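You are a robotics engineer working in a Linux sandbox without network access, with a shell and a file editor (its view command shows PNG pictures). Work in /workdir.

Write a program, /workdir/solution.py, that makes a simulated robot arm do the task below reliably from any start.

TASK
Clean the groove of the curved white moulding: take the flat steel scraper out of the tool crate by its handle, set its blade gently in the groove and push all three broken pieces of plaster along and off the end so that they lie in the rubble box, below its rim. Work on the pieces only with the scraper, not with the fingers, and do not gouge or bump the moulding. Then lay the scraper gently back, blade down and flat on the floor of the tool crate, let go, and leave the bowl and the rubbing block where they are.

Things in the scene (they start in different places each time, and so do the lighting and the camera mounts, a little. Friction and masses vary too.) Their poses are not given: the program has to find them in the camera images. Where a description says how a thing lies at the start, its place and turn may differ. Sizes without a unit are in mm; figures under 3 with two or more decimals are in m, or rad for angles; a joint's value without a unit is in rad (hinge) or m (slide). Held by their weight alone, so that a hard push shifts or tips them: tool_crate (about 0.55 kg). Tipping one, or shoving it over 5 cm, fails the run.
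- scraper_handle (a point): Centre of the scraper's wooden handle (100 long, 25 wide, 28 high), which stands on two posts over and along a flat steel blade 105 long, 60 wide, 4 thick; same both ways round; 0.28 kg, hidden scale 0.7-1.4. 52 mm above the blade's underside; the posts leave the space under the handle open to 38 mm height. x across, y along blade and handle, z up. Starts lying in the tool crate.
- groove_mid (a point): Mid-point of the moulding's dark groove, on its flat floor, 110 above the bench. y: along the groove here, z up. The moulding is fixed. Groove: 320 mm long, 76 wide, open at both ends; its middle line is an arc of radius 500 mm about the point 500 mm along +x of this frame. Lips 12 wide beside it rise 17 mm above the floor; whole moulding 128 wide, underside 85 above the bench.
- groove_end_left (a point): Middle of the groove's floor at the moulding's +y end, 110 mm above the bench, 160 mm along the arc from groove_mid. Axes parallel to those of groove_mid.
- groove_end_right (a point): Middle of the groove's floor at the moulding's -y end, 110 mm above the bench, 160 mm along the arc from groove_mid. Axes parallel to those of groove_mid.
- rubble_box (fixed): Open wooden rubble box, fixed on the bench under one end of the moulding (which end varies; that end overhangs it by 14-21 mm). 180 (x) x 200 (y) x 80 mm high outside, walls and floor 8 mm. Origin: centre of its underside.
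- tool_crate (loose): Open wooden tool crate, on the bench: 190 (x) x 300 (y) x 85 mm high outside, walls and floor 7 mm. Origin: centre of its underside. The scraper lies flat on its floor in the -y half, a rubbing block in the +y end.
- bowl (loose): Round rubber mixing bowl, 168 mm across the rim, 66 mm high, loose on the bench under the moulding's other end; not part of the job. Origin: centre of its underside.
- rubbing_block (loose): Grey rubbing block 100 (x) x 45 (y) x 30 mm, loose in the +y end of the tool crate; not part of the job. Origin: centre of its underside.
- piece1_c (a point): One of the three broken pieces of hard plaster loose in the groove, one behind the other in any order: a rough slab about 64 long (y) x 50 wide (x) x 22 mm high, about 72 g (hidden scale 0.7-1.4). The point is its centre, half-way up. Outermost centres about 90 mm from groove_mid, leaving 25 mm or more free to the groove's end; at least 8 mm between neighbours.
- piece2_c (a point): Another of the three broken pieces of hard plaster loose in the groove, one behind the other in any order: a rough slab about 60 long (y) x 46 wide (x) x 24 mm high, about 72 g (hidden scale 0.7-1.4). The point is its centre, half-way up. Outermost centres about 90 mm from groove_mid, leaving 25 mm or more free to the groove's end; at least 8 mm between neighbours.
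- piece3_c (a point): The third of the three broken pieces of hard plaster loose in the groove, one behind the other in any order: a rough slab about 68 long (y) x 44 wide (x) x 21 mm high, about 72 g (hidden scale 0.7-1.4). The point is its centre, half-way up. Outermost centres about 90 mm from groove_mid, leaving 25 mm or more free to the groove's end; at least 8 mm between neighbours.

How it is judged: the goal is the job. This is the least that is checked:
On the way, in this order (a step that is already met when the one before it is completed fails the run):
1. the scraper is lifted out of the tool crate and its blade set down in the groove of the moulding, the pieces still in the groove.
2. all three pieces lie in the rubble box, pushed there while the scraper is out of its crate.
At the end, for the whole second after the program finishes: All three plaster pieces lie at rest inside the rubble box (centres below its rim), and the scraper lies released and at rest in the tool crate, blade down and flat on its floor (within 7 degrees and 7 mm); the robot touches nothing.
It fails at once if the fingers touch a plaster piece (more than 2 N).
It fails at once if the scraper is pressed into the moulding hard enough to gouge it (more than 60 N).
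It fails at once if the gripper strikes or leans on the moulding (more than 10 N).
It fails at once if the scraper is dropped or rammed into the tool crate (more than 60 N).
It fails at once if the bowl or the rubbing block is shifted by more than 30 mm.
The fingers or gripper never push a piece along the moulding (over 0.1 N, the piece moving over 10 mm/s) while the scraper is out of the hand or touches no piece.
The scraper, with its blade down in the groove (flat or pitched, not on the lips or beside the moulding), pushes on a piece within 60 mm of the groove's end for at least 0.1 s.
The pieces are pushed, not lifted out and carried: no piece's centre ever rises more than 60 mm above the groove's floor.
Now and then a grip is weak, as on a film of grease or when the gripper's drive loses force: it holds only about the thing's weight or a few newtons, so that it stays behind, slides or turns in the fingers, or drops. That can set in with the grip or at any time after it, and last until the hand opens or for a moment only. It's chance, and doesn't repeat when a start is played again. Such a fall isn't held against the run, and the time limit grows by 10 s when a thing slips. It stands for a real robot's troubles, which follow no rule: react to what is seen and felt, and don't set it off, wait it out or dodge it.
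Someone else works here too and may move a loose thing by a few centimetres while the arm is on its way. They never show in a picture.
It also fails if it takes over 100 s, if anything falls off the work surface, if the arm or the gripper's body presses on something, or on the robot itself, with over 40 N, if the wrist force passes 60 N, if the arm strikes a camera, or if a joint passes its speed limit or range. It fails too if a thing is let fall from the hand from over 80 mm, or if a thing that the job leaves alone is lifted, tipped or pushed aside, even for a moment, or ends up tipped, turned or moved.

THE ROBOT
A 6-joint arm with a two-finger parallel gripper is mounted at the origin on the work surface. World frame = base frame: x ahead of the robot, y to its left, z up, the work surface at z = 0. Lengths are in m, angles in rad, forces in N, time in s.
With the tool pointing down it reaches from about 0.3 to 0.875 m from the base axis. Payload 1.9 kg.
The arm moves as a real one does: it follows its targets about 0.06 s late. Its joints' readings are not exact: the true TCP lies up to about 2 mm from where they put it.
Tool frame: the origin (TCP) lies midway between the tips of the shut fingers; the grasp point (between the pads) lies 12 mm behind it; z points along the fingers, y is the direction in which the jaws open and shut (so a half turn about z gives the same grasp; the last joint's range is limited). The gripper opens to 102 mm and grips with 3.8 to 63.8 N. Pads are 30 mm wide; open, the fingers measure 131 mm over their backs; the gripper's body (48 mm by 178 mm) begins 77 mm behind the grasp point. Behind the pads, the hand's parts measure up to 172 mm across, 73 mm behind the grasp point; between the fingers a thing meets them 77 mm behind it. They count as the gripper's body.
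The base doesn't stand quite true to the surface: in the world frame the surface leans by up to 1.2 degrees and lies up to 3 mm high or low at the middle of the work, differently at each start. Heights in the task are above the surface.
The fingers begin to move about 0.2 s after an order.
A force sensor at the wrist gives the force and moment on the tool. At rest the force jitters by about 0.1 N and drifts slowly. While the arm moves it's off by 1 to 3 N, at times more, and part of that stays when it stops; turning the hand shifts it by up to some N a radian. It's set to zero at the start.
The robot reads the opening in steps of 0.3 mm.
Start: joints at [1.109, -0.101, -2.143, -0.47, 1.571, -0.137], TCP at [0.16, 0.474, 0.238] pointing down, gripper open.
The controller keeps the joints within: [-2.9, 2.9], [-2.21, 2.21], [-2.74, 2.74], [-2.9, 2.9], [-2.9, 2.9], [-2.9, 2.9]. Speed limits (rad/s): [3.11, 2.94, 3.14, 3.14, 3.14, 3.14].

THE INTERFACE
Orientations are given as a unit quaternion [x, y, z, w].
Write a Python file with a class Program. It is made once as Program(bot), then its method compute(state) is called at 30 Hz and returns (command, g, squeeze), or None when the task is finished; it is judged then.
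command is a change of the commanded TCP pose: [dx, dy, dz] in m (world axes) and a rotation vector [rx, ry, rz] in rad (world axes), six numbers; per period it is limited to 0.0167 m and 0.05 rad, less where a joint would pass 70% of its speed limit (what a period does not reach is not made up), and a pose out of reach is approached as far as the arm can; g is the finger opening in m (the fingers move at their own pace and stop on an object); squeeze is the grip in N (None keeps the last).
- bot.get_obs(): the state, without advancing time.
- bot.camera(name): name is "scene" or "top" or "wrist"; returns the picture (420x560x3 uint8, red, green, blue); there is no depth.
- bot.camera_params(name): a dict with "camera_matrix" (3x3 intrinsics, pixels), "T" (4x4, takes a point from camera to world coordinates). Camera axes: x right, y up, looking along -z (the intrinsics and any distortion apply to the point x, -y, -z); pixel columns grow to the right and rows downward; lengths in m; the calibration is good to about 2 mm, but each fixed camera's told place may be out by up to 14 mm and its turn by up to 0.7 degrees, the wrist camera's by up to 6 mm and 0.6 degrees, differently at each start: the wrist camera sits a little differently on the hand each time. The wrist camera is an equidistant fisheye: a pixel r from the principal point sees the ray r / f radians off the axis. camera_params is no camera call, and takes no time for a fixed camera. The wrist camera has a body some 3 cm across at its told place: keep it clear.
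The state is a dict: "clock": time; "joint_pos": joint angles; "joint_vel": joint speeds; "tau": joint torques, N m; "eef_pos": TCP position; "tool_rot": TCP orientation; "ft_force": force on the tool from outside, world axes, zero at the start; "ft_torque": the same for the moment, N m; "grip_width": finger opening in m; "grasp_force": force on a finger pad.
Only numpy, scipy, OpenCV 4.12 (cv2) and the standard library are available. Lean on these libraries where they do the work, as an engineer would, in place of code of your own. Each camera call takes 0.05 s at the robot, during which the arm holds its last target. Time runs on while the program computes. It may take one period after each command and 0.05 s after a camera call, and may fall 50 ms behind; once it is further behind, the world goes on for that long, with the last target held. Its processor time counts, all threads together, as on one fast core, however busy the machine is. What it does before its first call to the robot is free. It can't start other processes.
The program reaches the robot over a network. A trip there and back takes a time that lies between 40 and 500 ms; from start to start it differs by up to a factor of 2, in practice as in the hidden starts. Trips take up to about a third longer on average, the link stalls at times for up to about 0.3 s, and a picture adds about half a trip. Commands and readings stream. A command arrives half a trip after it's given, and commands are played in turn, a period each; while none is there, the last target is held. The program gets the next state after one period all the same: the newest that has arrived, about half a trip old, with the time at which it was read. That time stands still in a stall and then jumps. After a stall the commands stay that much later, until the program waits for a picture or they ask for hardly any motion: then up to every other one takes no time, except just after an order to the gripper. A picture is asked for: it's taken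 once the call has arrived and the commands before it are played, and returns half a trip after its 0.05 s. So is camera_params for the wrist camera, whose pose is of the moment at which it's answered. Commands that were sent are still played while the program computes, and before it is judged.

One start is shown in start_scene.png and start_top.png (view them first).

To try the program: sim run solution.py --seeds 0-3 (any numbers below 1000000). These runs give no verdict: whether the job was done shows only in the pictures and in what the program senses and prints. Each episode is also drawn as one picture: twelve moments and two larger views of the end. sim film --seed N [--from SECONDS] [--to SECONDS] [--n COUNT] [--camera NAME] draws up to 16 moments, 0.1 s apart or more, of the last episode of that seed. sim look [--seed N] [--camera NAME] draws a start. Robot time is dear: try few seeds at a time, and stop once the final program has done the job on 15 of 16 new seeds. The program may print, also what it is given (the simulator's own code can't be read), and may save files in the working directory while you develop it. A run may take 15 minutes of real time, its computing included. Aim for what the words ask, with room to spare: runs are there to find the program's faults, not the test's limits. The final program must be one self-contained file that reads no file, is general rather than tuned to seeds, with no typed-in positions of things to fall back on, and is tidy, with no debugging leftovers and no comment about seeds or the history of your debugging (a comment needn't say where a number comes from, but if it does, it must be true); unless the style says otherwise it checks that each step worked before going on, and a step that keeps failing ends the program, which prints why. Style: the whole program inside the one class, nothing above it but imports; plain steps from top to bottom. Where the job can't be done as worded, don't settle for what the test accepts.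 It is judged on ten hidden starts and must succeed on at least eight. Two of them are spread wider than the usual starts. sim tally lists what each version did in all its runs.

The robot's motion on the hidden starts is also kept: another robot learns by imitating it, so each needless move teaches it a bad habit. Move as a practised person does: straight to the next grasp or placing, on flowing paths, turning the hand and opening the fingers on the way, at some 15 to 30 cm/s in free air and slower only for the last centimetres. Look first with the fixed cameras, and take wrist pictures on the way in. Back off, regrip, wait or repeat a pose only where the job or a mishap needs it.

View /workdir/start_scene.png

View /workdir/start_top.png

```bash
cd /workdir; ls -la; sim --help; sim run --help; sim look --help; sim film --help; nproc; python3 -V
```

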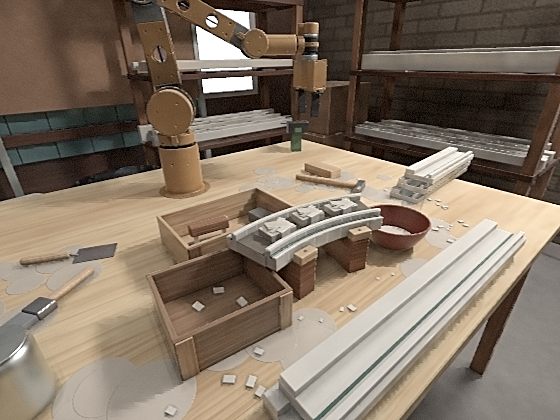

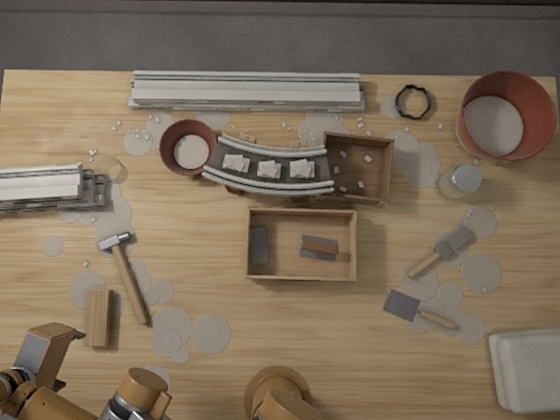

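```text
total 696
drwxr-xr-x  3 agent agent   4096 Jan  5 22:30 .
drwxr-xr-x 23 root  root    4096 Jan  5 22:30 ..
drwxr-xr-x  2 agent agent   4096 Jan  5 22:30 pics
-rw-r--r--  1 agent agent 395027 Jan  1  1970 start_scene.png
-rw-r--r--  1 agent agent 299834 Jan  1  1970 start_top.png
usage: sim [-h] {run,look,film,tally} ...

positional arguments:
  {run,look,film,tally}

options:
  -h, --help            show this help message and exit
usage: sim run [-h] [--seeds SEEDS] [--film] program

positional arguments:
  program

options:
  -h, --help     show this help message and exit
  --seeds SEEDS
  --film
usage: sim look [-h] [--seed SEED] [--camera CAMERA]

options:
  -h, --help       show this help message and exit
  --seed SEED
  --camera CAMERA
usage: sim film [-h] [--seed SEED] [--from START] [--to STOP] [--n N]
                [--camera CAMERA]

options:
  -h, --help       show this help message and exit
  --seed SEED
  --from START
  --to STOP
  --n N
  --camera CAMERA
4
Python 3.13.15
```

```bash
cd /workdir; for s in 0 1 2; do sim look --seed $s; done; sim look --seed 0 --camera wrist; ls -la pics; python3 -c "import matplotlib; print(1)"; pip list 2>/dev/null
```

```text
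picture: /workdir/pics/look_1.png
picture: /workdir/pics/look_2.png
picture: /workdir/pics/look_3.png
picture: /workdir/pics/look_4.png
total 1444
drwxr-xr-x 2 agent agent   4096 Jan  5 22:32 .
drwxr-xr-x 3 agent agent   4096 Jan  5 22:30 ..
-rw-r--r-- 1 agent agent 386598 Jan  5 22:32 look_1.png
-rw-r--r-- 1 agent agent 394080 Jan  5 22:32 look_2.png
-rw-r--r-- 1 agent agent 396078 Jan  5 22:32 look_3.png
-rw-r--r-- 1 agent agent 285148 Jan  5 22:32 look_4.png
Traceback (most recent call last):
  File "<string>", line 1, in <module>
    import matplotlib; print(1)
    ^^^^^^^^^^^^^^^^^
ModuleNotFoundError: No module named 'matplotlib'
```

```bash
cd /workdir; mkdir -p data; cat > grab.py <<'E'
import numpy as np, pickle, os, time
class Program:
    def __init__(s,bot):
        s.bot=bot
    def compute(s,st):
        b=s.bot; d={'st':st}
        for n in ('top','scene','wrist'):
            t=b.get_obs()['clock']
            d[n]=b.camera(n); d[n+'_p']=b.camera_params(n)
            print(n,t,b.get_obs()['clock'])
        k=int(d['top'].sum())
        pickle.dump(d,open('/workdir/data/g_%d.pkl'%k,'wb'))
        print(k)
        return None
E
time sim run grab.py --seeds 0-11; ls data
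```

View /workdir/pics/look_4.png

```text
seed 0: ran (2.99 s)
  peaks (forces smoothed over 0.04 s; joint_speed as a share of its limit): {'wrist_N': 0.03, 'joint_speed': 0.0}
  printed:
    top 0.0 0.3333
    scene 0.3333 0.8083
    wrist 0.8083 1.55
    71073681
seed 1: ran (2.56 s)
  peaks (forces smoothed over 0.04 s; joint_speed as a share of its limit): {'wrist_N': 0.03, 'joint_speed': 0.0}
  printed:
    top 0.0 0.2583
    scene 0.2583 0.6083
    wrist 0.6083 1.1583
    71856381
seed 2: ran (3.34 s)
  peaks (forces smoothed over 0.04 s; joint_speed as a share of its limit): {'wrist_N': 0.02, 'joint_speed': 0.0}
  printed:
    top 0.0 0.4
    scene 0.4 0.9583
    wrist 0.9583 1.875
    71525421
seed 3: ran (2.98 s)
  peaks (forces smoothed over 0.04 s; joint_speed as a share of its limit): {'wrist_N': 0.03, 'joint_speed': 0.0}
  printed:
    top 0.0 0.325
    scene 0.325 0.8
    wrist 0.8 1.55
    70190075
seed 4: ran (2.65 s)
  peaks (forces smoothed over 0.04 s; joint_speed as a share of its limit): {'wrist_N': 0.03, 'joint_speed': 0.0}
  printed:
    top 0.0 0.275
    scene 0.275 0.65
    wrist 0.65 1.2417
    72406733
seed 5: ran (2.54 s)
  peaks (forces smoothed over 0.04 s; joint_speed as a share of its limit): {'wrist_N': 0.02, 'joint_speed': 0.0}
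  printed:
    top 0.0 0.25
    scene 0.25 0.5917
    wrist 0.5917 1.1417
    74468253
seed 6: ran (2.43 s)
  peaks (forces smoothed over 0.04 s; joint_speed as a share of its limit): {'wrist_N': 0.02, 'joint_speed': 0.0}
  printed:
    top 0.0 0.2333
    scene 0.2333 0.55
    wrist 0.55 1.05
    71557029
seed 7: ran (3.04 s)
  peaks (forces smoothed over 0.04 s; joint_speed as a share of its limit): {'wrist_N': 0.02, 'joint_speed': 0.0}
  printed:
    top 0.0 0.3417
    scene 0.3417 0.8167
    wrist 0.8167 1.6
    73767919
seed 8: ran (3.27 s)
  peaks (forces smoothed over 0.04 s; joint_speed as a share of its limit): {'wrist_N': 0.02, 'joint_speed': 0.0}
  printed:
    top 0.0 0.3917
    scene 0.3917 0.9333
    wrist 0.9333 1.8
    68324545
seed 9: ran (2.59 s)
  peaks (forces smoothed over 0.04 s; joint_speed as a share of its limit): {'wrist_N': 0.02, 'joint_speed': 0.0}
  printed:
    top 0.0 0.2583
    scene 0.2583 0.625
    wrist 0.625 1.1917
    73603455
seed 10: ran (3.2 s)
  peaks (forces smoothed over 0.04 s; joint_speed as a share of its limit): {'wrist_N': 0.02, 'joint_speed': 0.0}
  printed:
    top 0.0 0.3667
    scene 0.3667 0.8917
    wrist 0.8917 1.7417
    71834235
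seed 11: ran (3.04 s)
  peaks (forces smoothed over 0.04 s; joint_speed as a share of its limit): {'wrist_N': 0.02, 'joint_speed': 0.0}
  printed:
    top 0.0 0.3417
    scene 0.3417 0.825
    wrist 0.825 1.6
    74705720
12 run
g_68324545.pkl
g_70190075.pkl
g_71073681.pkl
g_71525421.pkl
g_71557029.pkl
g_71834235.pkl
g_71856381.pkl
g_72406733.pkl
g_73603455.pkl
g_73767919.pkl
g_74468253.pkl
g_74705720.pkl

real	0m13.286s
user	0m0.024s
sys	0m0.004s
```

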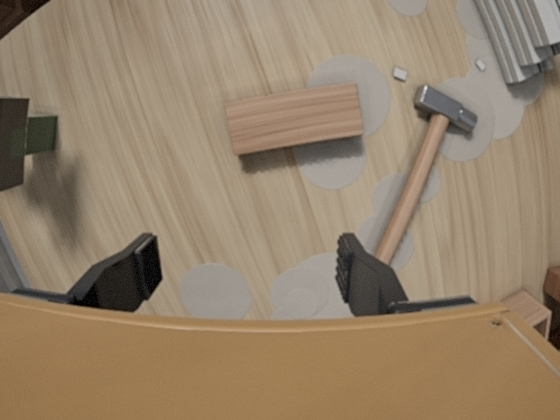

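```bash
cd /workdir; i=0; for k in 71073681 71856381 71525421 70190075 72406733 74468253 71557029 73767919 68324545 73603455 71834235 74705720; do mv data/g_$k.pkl data/s$i.pkl; i=$((i+1)); done
cat > v.py <<'E'
import pickle,numpy as np,cv2
np.set_printoptions(precision=4,suppress=True)
D=[pickle.load(open(f'data/s{i}.pkl','rb')) for i in range(12)]
for d in D[:2]:
    print(d['st'])
    for n in ('top','scene','wrist'): print(n,d[n+'_p'])
def mosaic(L,c): return np.vstack([np.hstack(L[i:i+c]) for i in range(0,len(L),c)])
cv2.imwrite('m1.png',mosaic([cv2.resize(d['top'][90:330,110:450,::-1],None,fx=1.8,fy=1.8,interpolation=cv2.INTER_CUBIC) for d in D],3))
cv2.imwrite('m2.png',mosaic([cv2.resize(d['scene'][140:380,110:490,::-1],None,fx=1.7,fy=1.7,interpolation=cv2.INTER_CUBIC) for d in D],3))
E
python3 v.py
```

View /workdir/m1.png

View /workdir/m2.png

```text
{'clock': 0.0, 'joint_pos': array([ 1.109 , -0.1009, -2.1426, -0.4698,  1.5708, -0.137 ]), 'joint_vel': array([ 0.0015, -0.001 , -0.0027, -0.0013, -0.0028, -0.0002]), 'tau': array([ -0.0079, -15.8248,  21.0125,  -4.4949,  -0.0027,   0.0022]), 'eef_pos': array([0.1595, 0.4737, 0.2381]), 'tool_rot': array([ 0.8121,  0.5835, -0.0005,  0.0003]), 'ft_force': array([0., 0., 0.]), 'ft_torque': array([-0.    , -0.0005,  0.0003]), 'grasp_force': 0.0, 'grip_width': 0.10207000000000001}
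top {'camera_matrix': array([[423.4137,   0.    , 274.8992],
       [  0.    , 423.4137, 203.1197],
       [  0.    ,   0.    ,   1.    ]]), 'T': array([[ 0.0052,  0.9856, -0.1692,  0.3444],
       [-0.9999,  0.0033, -0.0119,  0.0072],
       [-0.0112,  0.1692,  0.9855,  1.2409],
       [ 0.    ,  0.    ,  0.    ,  1.    ]])}
scene {'camera_matrix': array([[306.0081,   0.    , 277.9732],
       [  0.    , 306.0081, 210.6091],
       [  0.    ,   0.    ,   1.    ]]), 'T': array([[ 0.6073, -0.3615,  0.7074,  1.0671],
       [ 0.7943,  0.2584, -0.5498, -0.4044],
       [ 0.016 ,  0.8959,  0.4441,  0.4399],
       [ 0.    ,  0.    ,  0.    ,  1.    ]])}
wrist {'camera_matrix': array([[326.1105,   0.    , 280.2674],
       [  0.    , 326.1105, 204.353 ],
       [  0.    ,   0.    ,   1.    ]]), 'T': array([[ 0.9479,  0.3088,  0.0778,  0.202 ],
       [-0.3184,  0.9191,  0.2321,  0.5331],
       [ 0.0001, -0.2448,  0.9696,  0.4086],
       [ 0.    ,  0.    ,  0.    ,  1.    ]])}
{'clock': 0.0, 'joint_pos': array([ 1.109 , -0.1013, -2.1434, -0.4698,  1.5708, -0.137 ]), 'joint_vel': array([-0.0005,  0.0006, -0.003 , -0.0006,  0.0029,  0.0025]), 'tau': array([ -0.2904, -18.2657,  19.3395,  -4.5131,  -0.0065,   0.0052]), 'eef_pos': array([0.1593, 0.4734, 0.2379]), 'tool_rot': array([ 0.8121,  0.5835, -0.0007,  0.0004]), 'ft_force': array([0., 0., 0.]), 'ft_torque': array([0.0059, 0.0039, 0.0022]), 'grasp_force': 0.0, 'grip_width': 0.10207000000000001}
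top {'camera_matrix': array([[423.4137,   0.    , 274.8992],
       [  0.    , 423.4137, 203.1197],
       [  0.    ,   0.    ,   1.    ]]), 'T': array([[ 0.0148,  0.9871, -0.1592,  0.3536],
       [-0.9996,  0.0182,  0.0198,  0.046 ],
       [ 0.0224,  0.1588,  0.9871,  1.2169],
       [ 0.    ,  0.    ,  0.    ,  1.    ]])}
scene {'camera_matrix': array([[306.0081,   0.    , 277.9732],
       [  0.    , 306.0081, 210.6091],
       [  0.    ,   0.    ,   1.    ]]), 'T': array([[ 0.6203, -0.3635,  0.6951,  1.0617],
       [ 0.784 ,  0.3155, -0.5346, -0.3759],
       [-0.025 ,  0.8765,  0.4807,  0.4266],
       [ 0.    ,  0.    ,  0.    ,  1.    ]])}
wrist {'camera_matrix': array([[326.1105,   0.    , 280.2674],
       [  0.    , 326.1105, 204.353 ],
       [  0.    ,   0.    ,   1.    ]]), 'T': array([[ 0.9479,  0.3087,  0.078 ,  0.2019],
       [-0.3184,  0.919 ,  0.2325,  0.5329],
       [ 0.0001, -0.2452,  0.9695,  0.4084],
       [ 0.    ,  0.    ,  0.    ,  1.    ]])}
```

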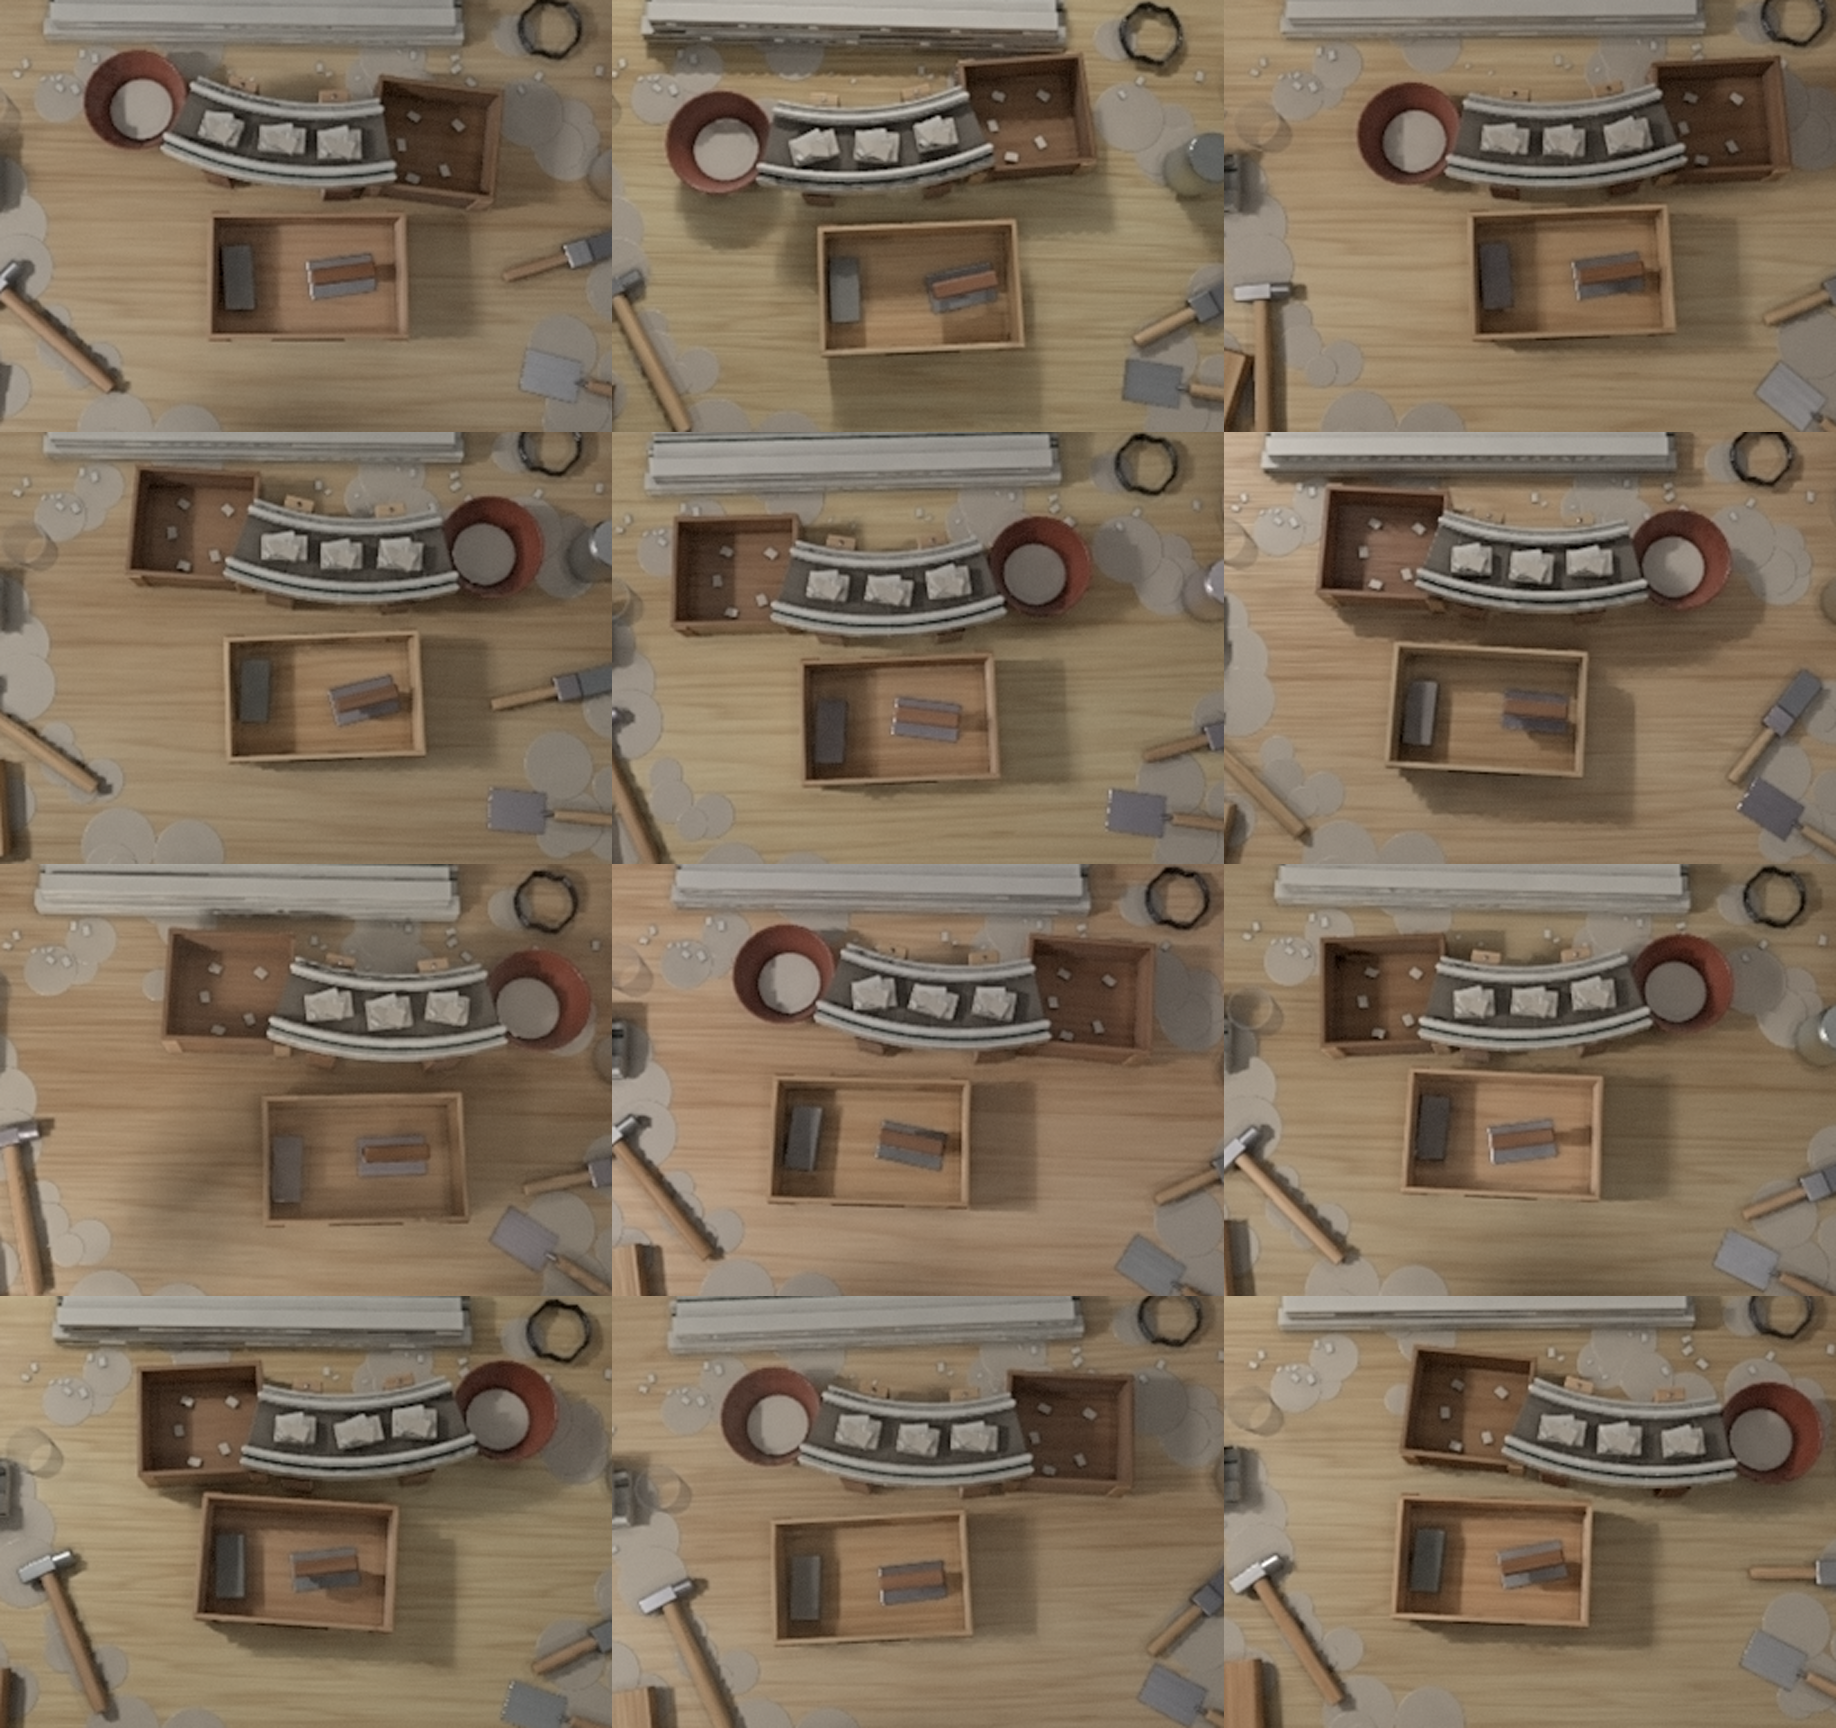

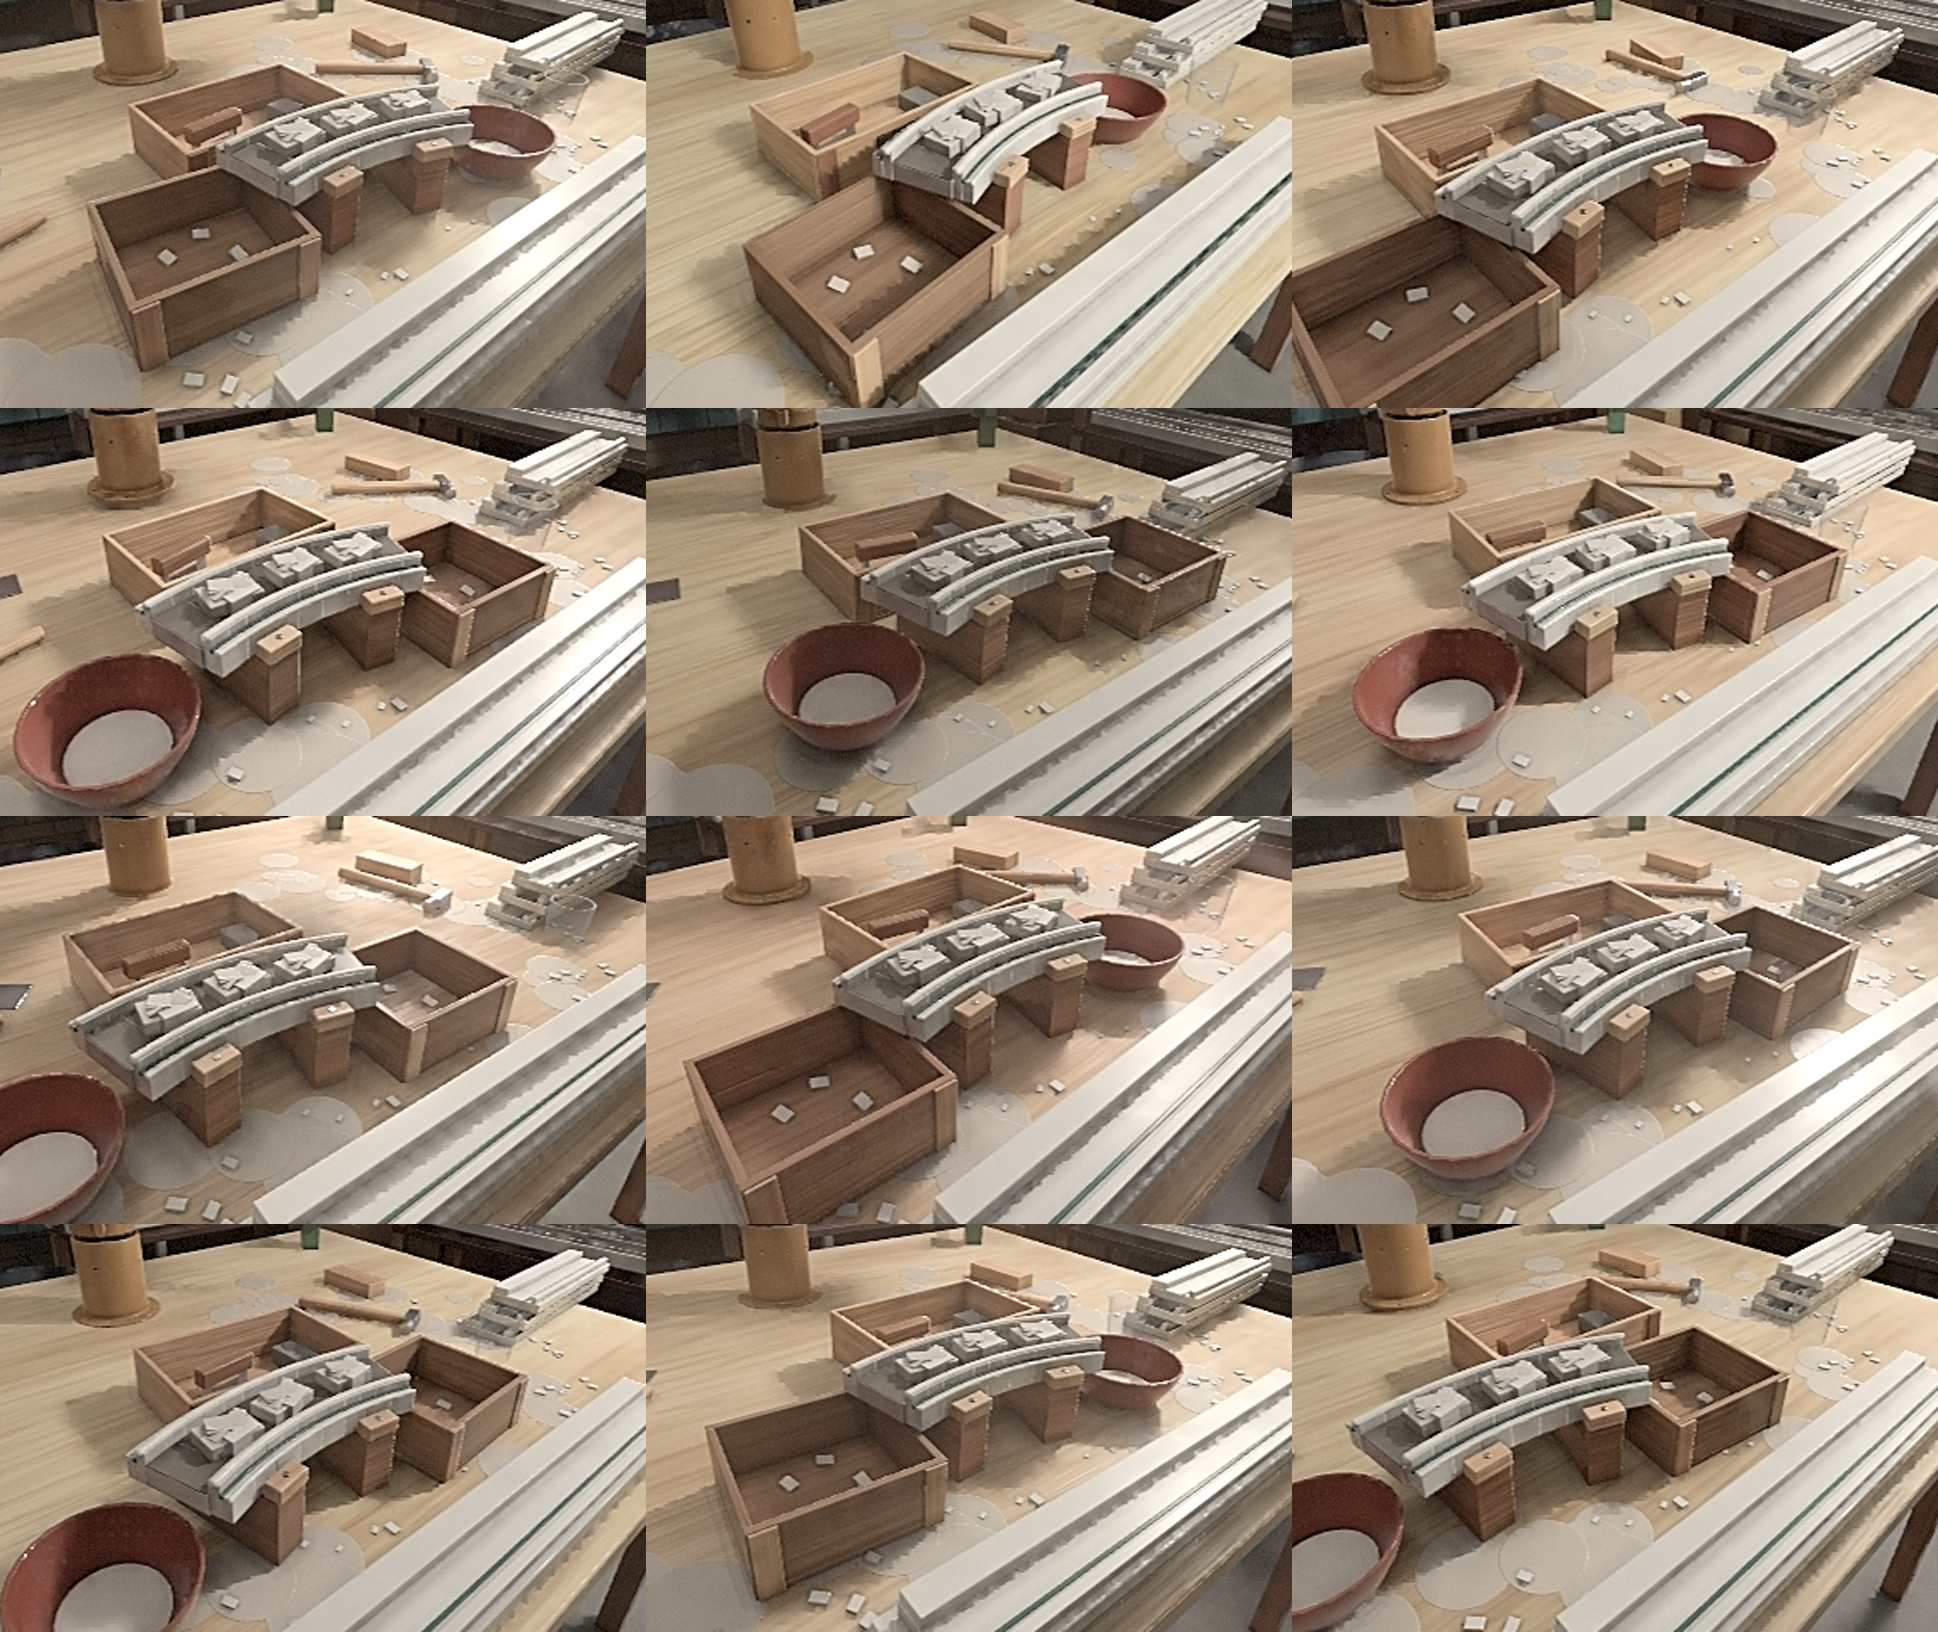

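```bash
cd /workdir; cat > coarse.py <<'E'
import pickle,numpy as np,cv2,time
def project(K,T,P,fish=False):
    c=(P-T[:3,3])@T[:3,:3]*[1,-1,-1]
    if fish:
        r=np.hypot(c[...,0],c[...,1])+1e-12
        s=np.arctan2(r,c[...,2])/r
    else: s=1/c[...,2]
    return c[...,:2]*s[...,None]*K[0,0]+K[:2,2]
ST=.003
def plan(img,K,T,z):
    X,Y=np.meshgrid(np.arange(.15,.95,ST),np.arange(-.5,.5,ST),indexing='ij')
    uv=project(K,T,np.dstack([X,Y,X*0+z])).astype(np.float32)
    return cv2.remap(img,uv,None,cv2.INTER_LINEAR,borderMode=cv2.BORDER_REPLICATE),X,Y
def match(F,X,Y,fn,half,yaws):
    n=int(half/ST); a=np.arange(-n,n+1)*ST; x,y=np.meshgrid(a,a,indexing='ij'); best=(-9,)
    for w in yaws:
        t=fn(x*np.cos(w)+y*np.sin(w),-x*np.sin(w)+y*np.cos(w)).astype(np.float32)
        t=np.where(t>0,t/t[t>0].sum(),t/-t[t<0].sum())
        r=cv2.filter2D(F,-1,t); i=np.unravel_index(r.argmax(),r.shape)
        if r[i]>best[0]: best=(r[i],X[i],Y[i],w)
    return np.array(best)
def mould(x,y):
    u=abs(np.hypot(x-.5,y)-.5); s=abs(np.arctan2(y,.5-x))*.5
    return (s<.16)*(1.*((u>.038)&(u<.052))-1.*((u>.027)&(u<.036)))-1.*((s>.163)&(s<.19)&(u>.038)&(u<.06))
def crate(x,y):
    d=np.maximum(abs(x)-.095,abs(y)-.15)
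    return 1.*((d<0)&(d>-.007))-1.*((d<-.008)&(d>-.014))-.5*((d>.001)&(d<.006))
def scr(x,y):
    b=(abs(x)<.03)&(abs(y)<.0525)
    return 1.*(b&(abs(x)>.015))-2.*(b&(abs(x)<.01))-1.*(~b&(abs(x)<.04)&(abs(y)<.0625))
def coarse(img,K,T):
    f=img.astype(np.float32)+5; yaws=np.radians(np.arange(-30,31,2))
    F,X,Y=plan(np.log(f.min(2)),K,T,.125); m=match(F,X,Y,mould,.22,yaws)
    F,X,Y=plan(np.log(f[...,0]),K,T,.085); c=match(F,X,Y,crate,.2,yaws)
    F,X,Y=plan(np.clip(f[...,2]/f[...,0],.6,1),K,T,.012); F[np.hypot(X-c[1],Y-c[2])>.16]=.6; s=match(F,X,Y,scr,.08,yaws)
    return m,c,s
if __name__=='__main__':
    np.set_printoptions(precision=3,suppress=True)
    for i in range(12):
        d=pickle.load(open(f'data/s{i}.pkl','rb')); t=time.process_time()
        print(i,*coarse(d['top'],d['top_p']['camera_matrix'],d['top_p']['T']),time.process_time()-t)
        from scipy.spatial.transform import Rotation as R
        H=np.eye(4);H[:3,:3]=R.from_quat(d['st']['tool_rot']).as_matrix();H[:3,3]=d['st']['eef_pos']
        M=np.linalg.inv(H)@d['wrist_p']['T']; print('   ',M[:3,3]*1000,R.from_matrix(M[:3,:3]).as_euler('xyz',degrees=True),d['wrist_p']['camera_matrix'][:2].ravel())
E
python3 coarse.py
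python3 - <<'E'
import pickle,numpy as np,cv2
D=[pickle.load(open(f'/workdir/data/s{i}.pkl','rb')) for i in range(12)]
def mosaic(L,c): return np.vstack([np.hstack(L[i:i+c]) for i in range(0,len(L),c)])
cv2.imwrite('/workdir/m1.png',mosaic([d['wrist'][180:,:,::-1] for d in D],3))
E
```

View /workdir/m1.png

```text
0 [ 0.924  0.633  0.04  -0.105] [0.264 0.435 0.007 0.   ] [ 0.22   0.441 -0.047  0.14 ] 0.530654869
    [  69.697   21.291 -170.578] [165.892   0.016  89.96 ] [326.111   0.    280.267   0.    326.111 204.353]
1 [0.961 0.618 0.061 0.14 ] [0.354 0.414 0.004 0.07 ] [ 0.198  0.417 -0.059  0.209] 0.534790742
    [  69.694   21.296 -170.583] [165.892   0.017  89.959] [326.111   0.    280.267   0.    326.111 204.353]
2 [ 0.872  0.627 -0.032  0.07 ] [ 0.33   0.438 -0.023  0.035] [ 0.173  0.438 -0.083  0.14 ] 0.4162203099999999
    [  69.696   21.312 -170.602] [165.894   0.016  89.959] [326.111   0.    280.267   0.    326.111 204.353]
3 [ 0.734  0.633 -0.062 -0.035] [ 0.313  0.426 -0.029  0.035] [ 0.189  0.426 -0.098  0.279] 0.4186221220000004
    [  69.695   21.306 -170.589] [165.893   0.018  89.96 ] [326.111   0.    280.267   0.    326.111 204.353]
4 [0.714 0.615 0.046 0.   ] [0.304 0.426 0.037 0.   ] [ 0.213  0.429 -0.008 -0.14 ] 0.4157102400000001
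    [  69.701   21.299 -170.606] [165.895   0.017  89.959] [326.111   0.    280.267   0.    326.111 204.353]
5 [ 0.945  0.633 -0.005 -0.07 ] [ 0.34   0.423  0.064 -0.07 ] [ 0.196  0.423 -0.008 -0.105] 0.4079622139999999
    [  69.691   21.308 -170.57 ] [165.89    0.017  89.961] [326.111   0.    280.267   0.    326.111 204.353]
6 [ 0.78   0.63  -0.122  0.   ] [ 0.188  0.42  -0.092  0.035] [ 0.181  0.432 -0.14   0.   ] 0.4043013910000002
    [  69.698   21.283 -170.571] [165.891   0.015  89.957] [326.111   0.    280.267   0.    326.111 204.353]
7 [ 0.802  0.633 -0.002 -0.035] [0.25  0.432 0.097 0.   ] [ 0.176  0.435  0.034 -0.175] 0.4047485310000001
    [  69.694   21.287 -170.578] [165.891   0.017  89.959] [326.111   0.    280.267   0.    326.111 204.353]
8 [0.708 0.63  0.007 0.07 ] [ 0.252  0.438  0.049 -0.035] [0.209 0.432 0.019 0.14 ] 0.40312488
    [  69.702   21.301 -170.606] [165.895   0.018  89.958] [326.111   0.    280.267   0.    326.111 204.353]
9 [ 0.838  0.66  -0.038  0.035] [ 0.317  0.471  0.043 -0.07 ] [ 0.197  0.465 -0.002  0.14 ] 0.40711164300000036
    [  69.689   21.309 -170.57 ] [165.892   0.015  89.96 ] [326.111   0.    280.267   0.    326.111 204.353]
10 [ 0.764  0.624  0.031 -0.07 ] [0.28  0.426 0.115 0.   ] [0.181 0.423 0.055 0.07 ] 0.4082208239999998
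    [  69.691   21.3   -170.602] [165.894   0.017  89.96 ] [326.111   0.    280.267   0.    326.111 204.353]
11 [ 0.811  0.591 -0.11  -0.105] [ 0.284  0.414  0.088 -0.035] [0.198 0.411 0.028 0.209] 0.40272907000000036
    [  69.696   21.309 -170.588] [165.891   0.017  89.959] [326.111   0.    280.267   0.    326.111 204.353]
```

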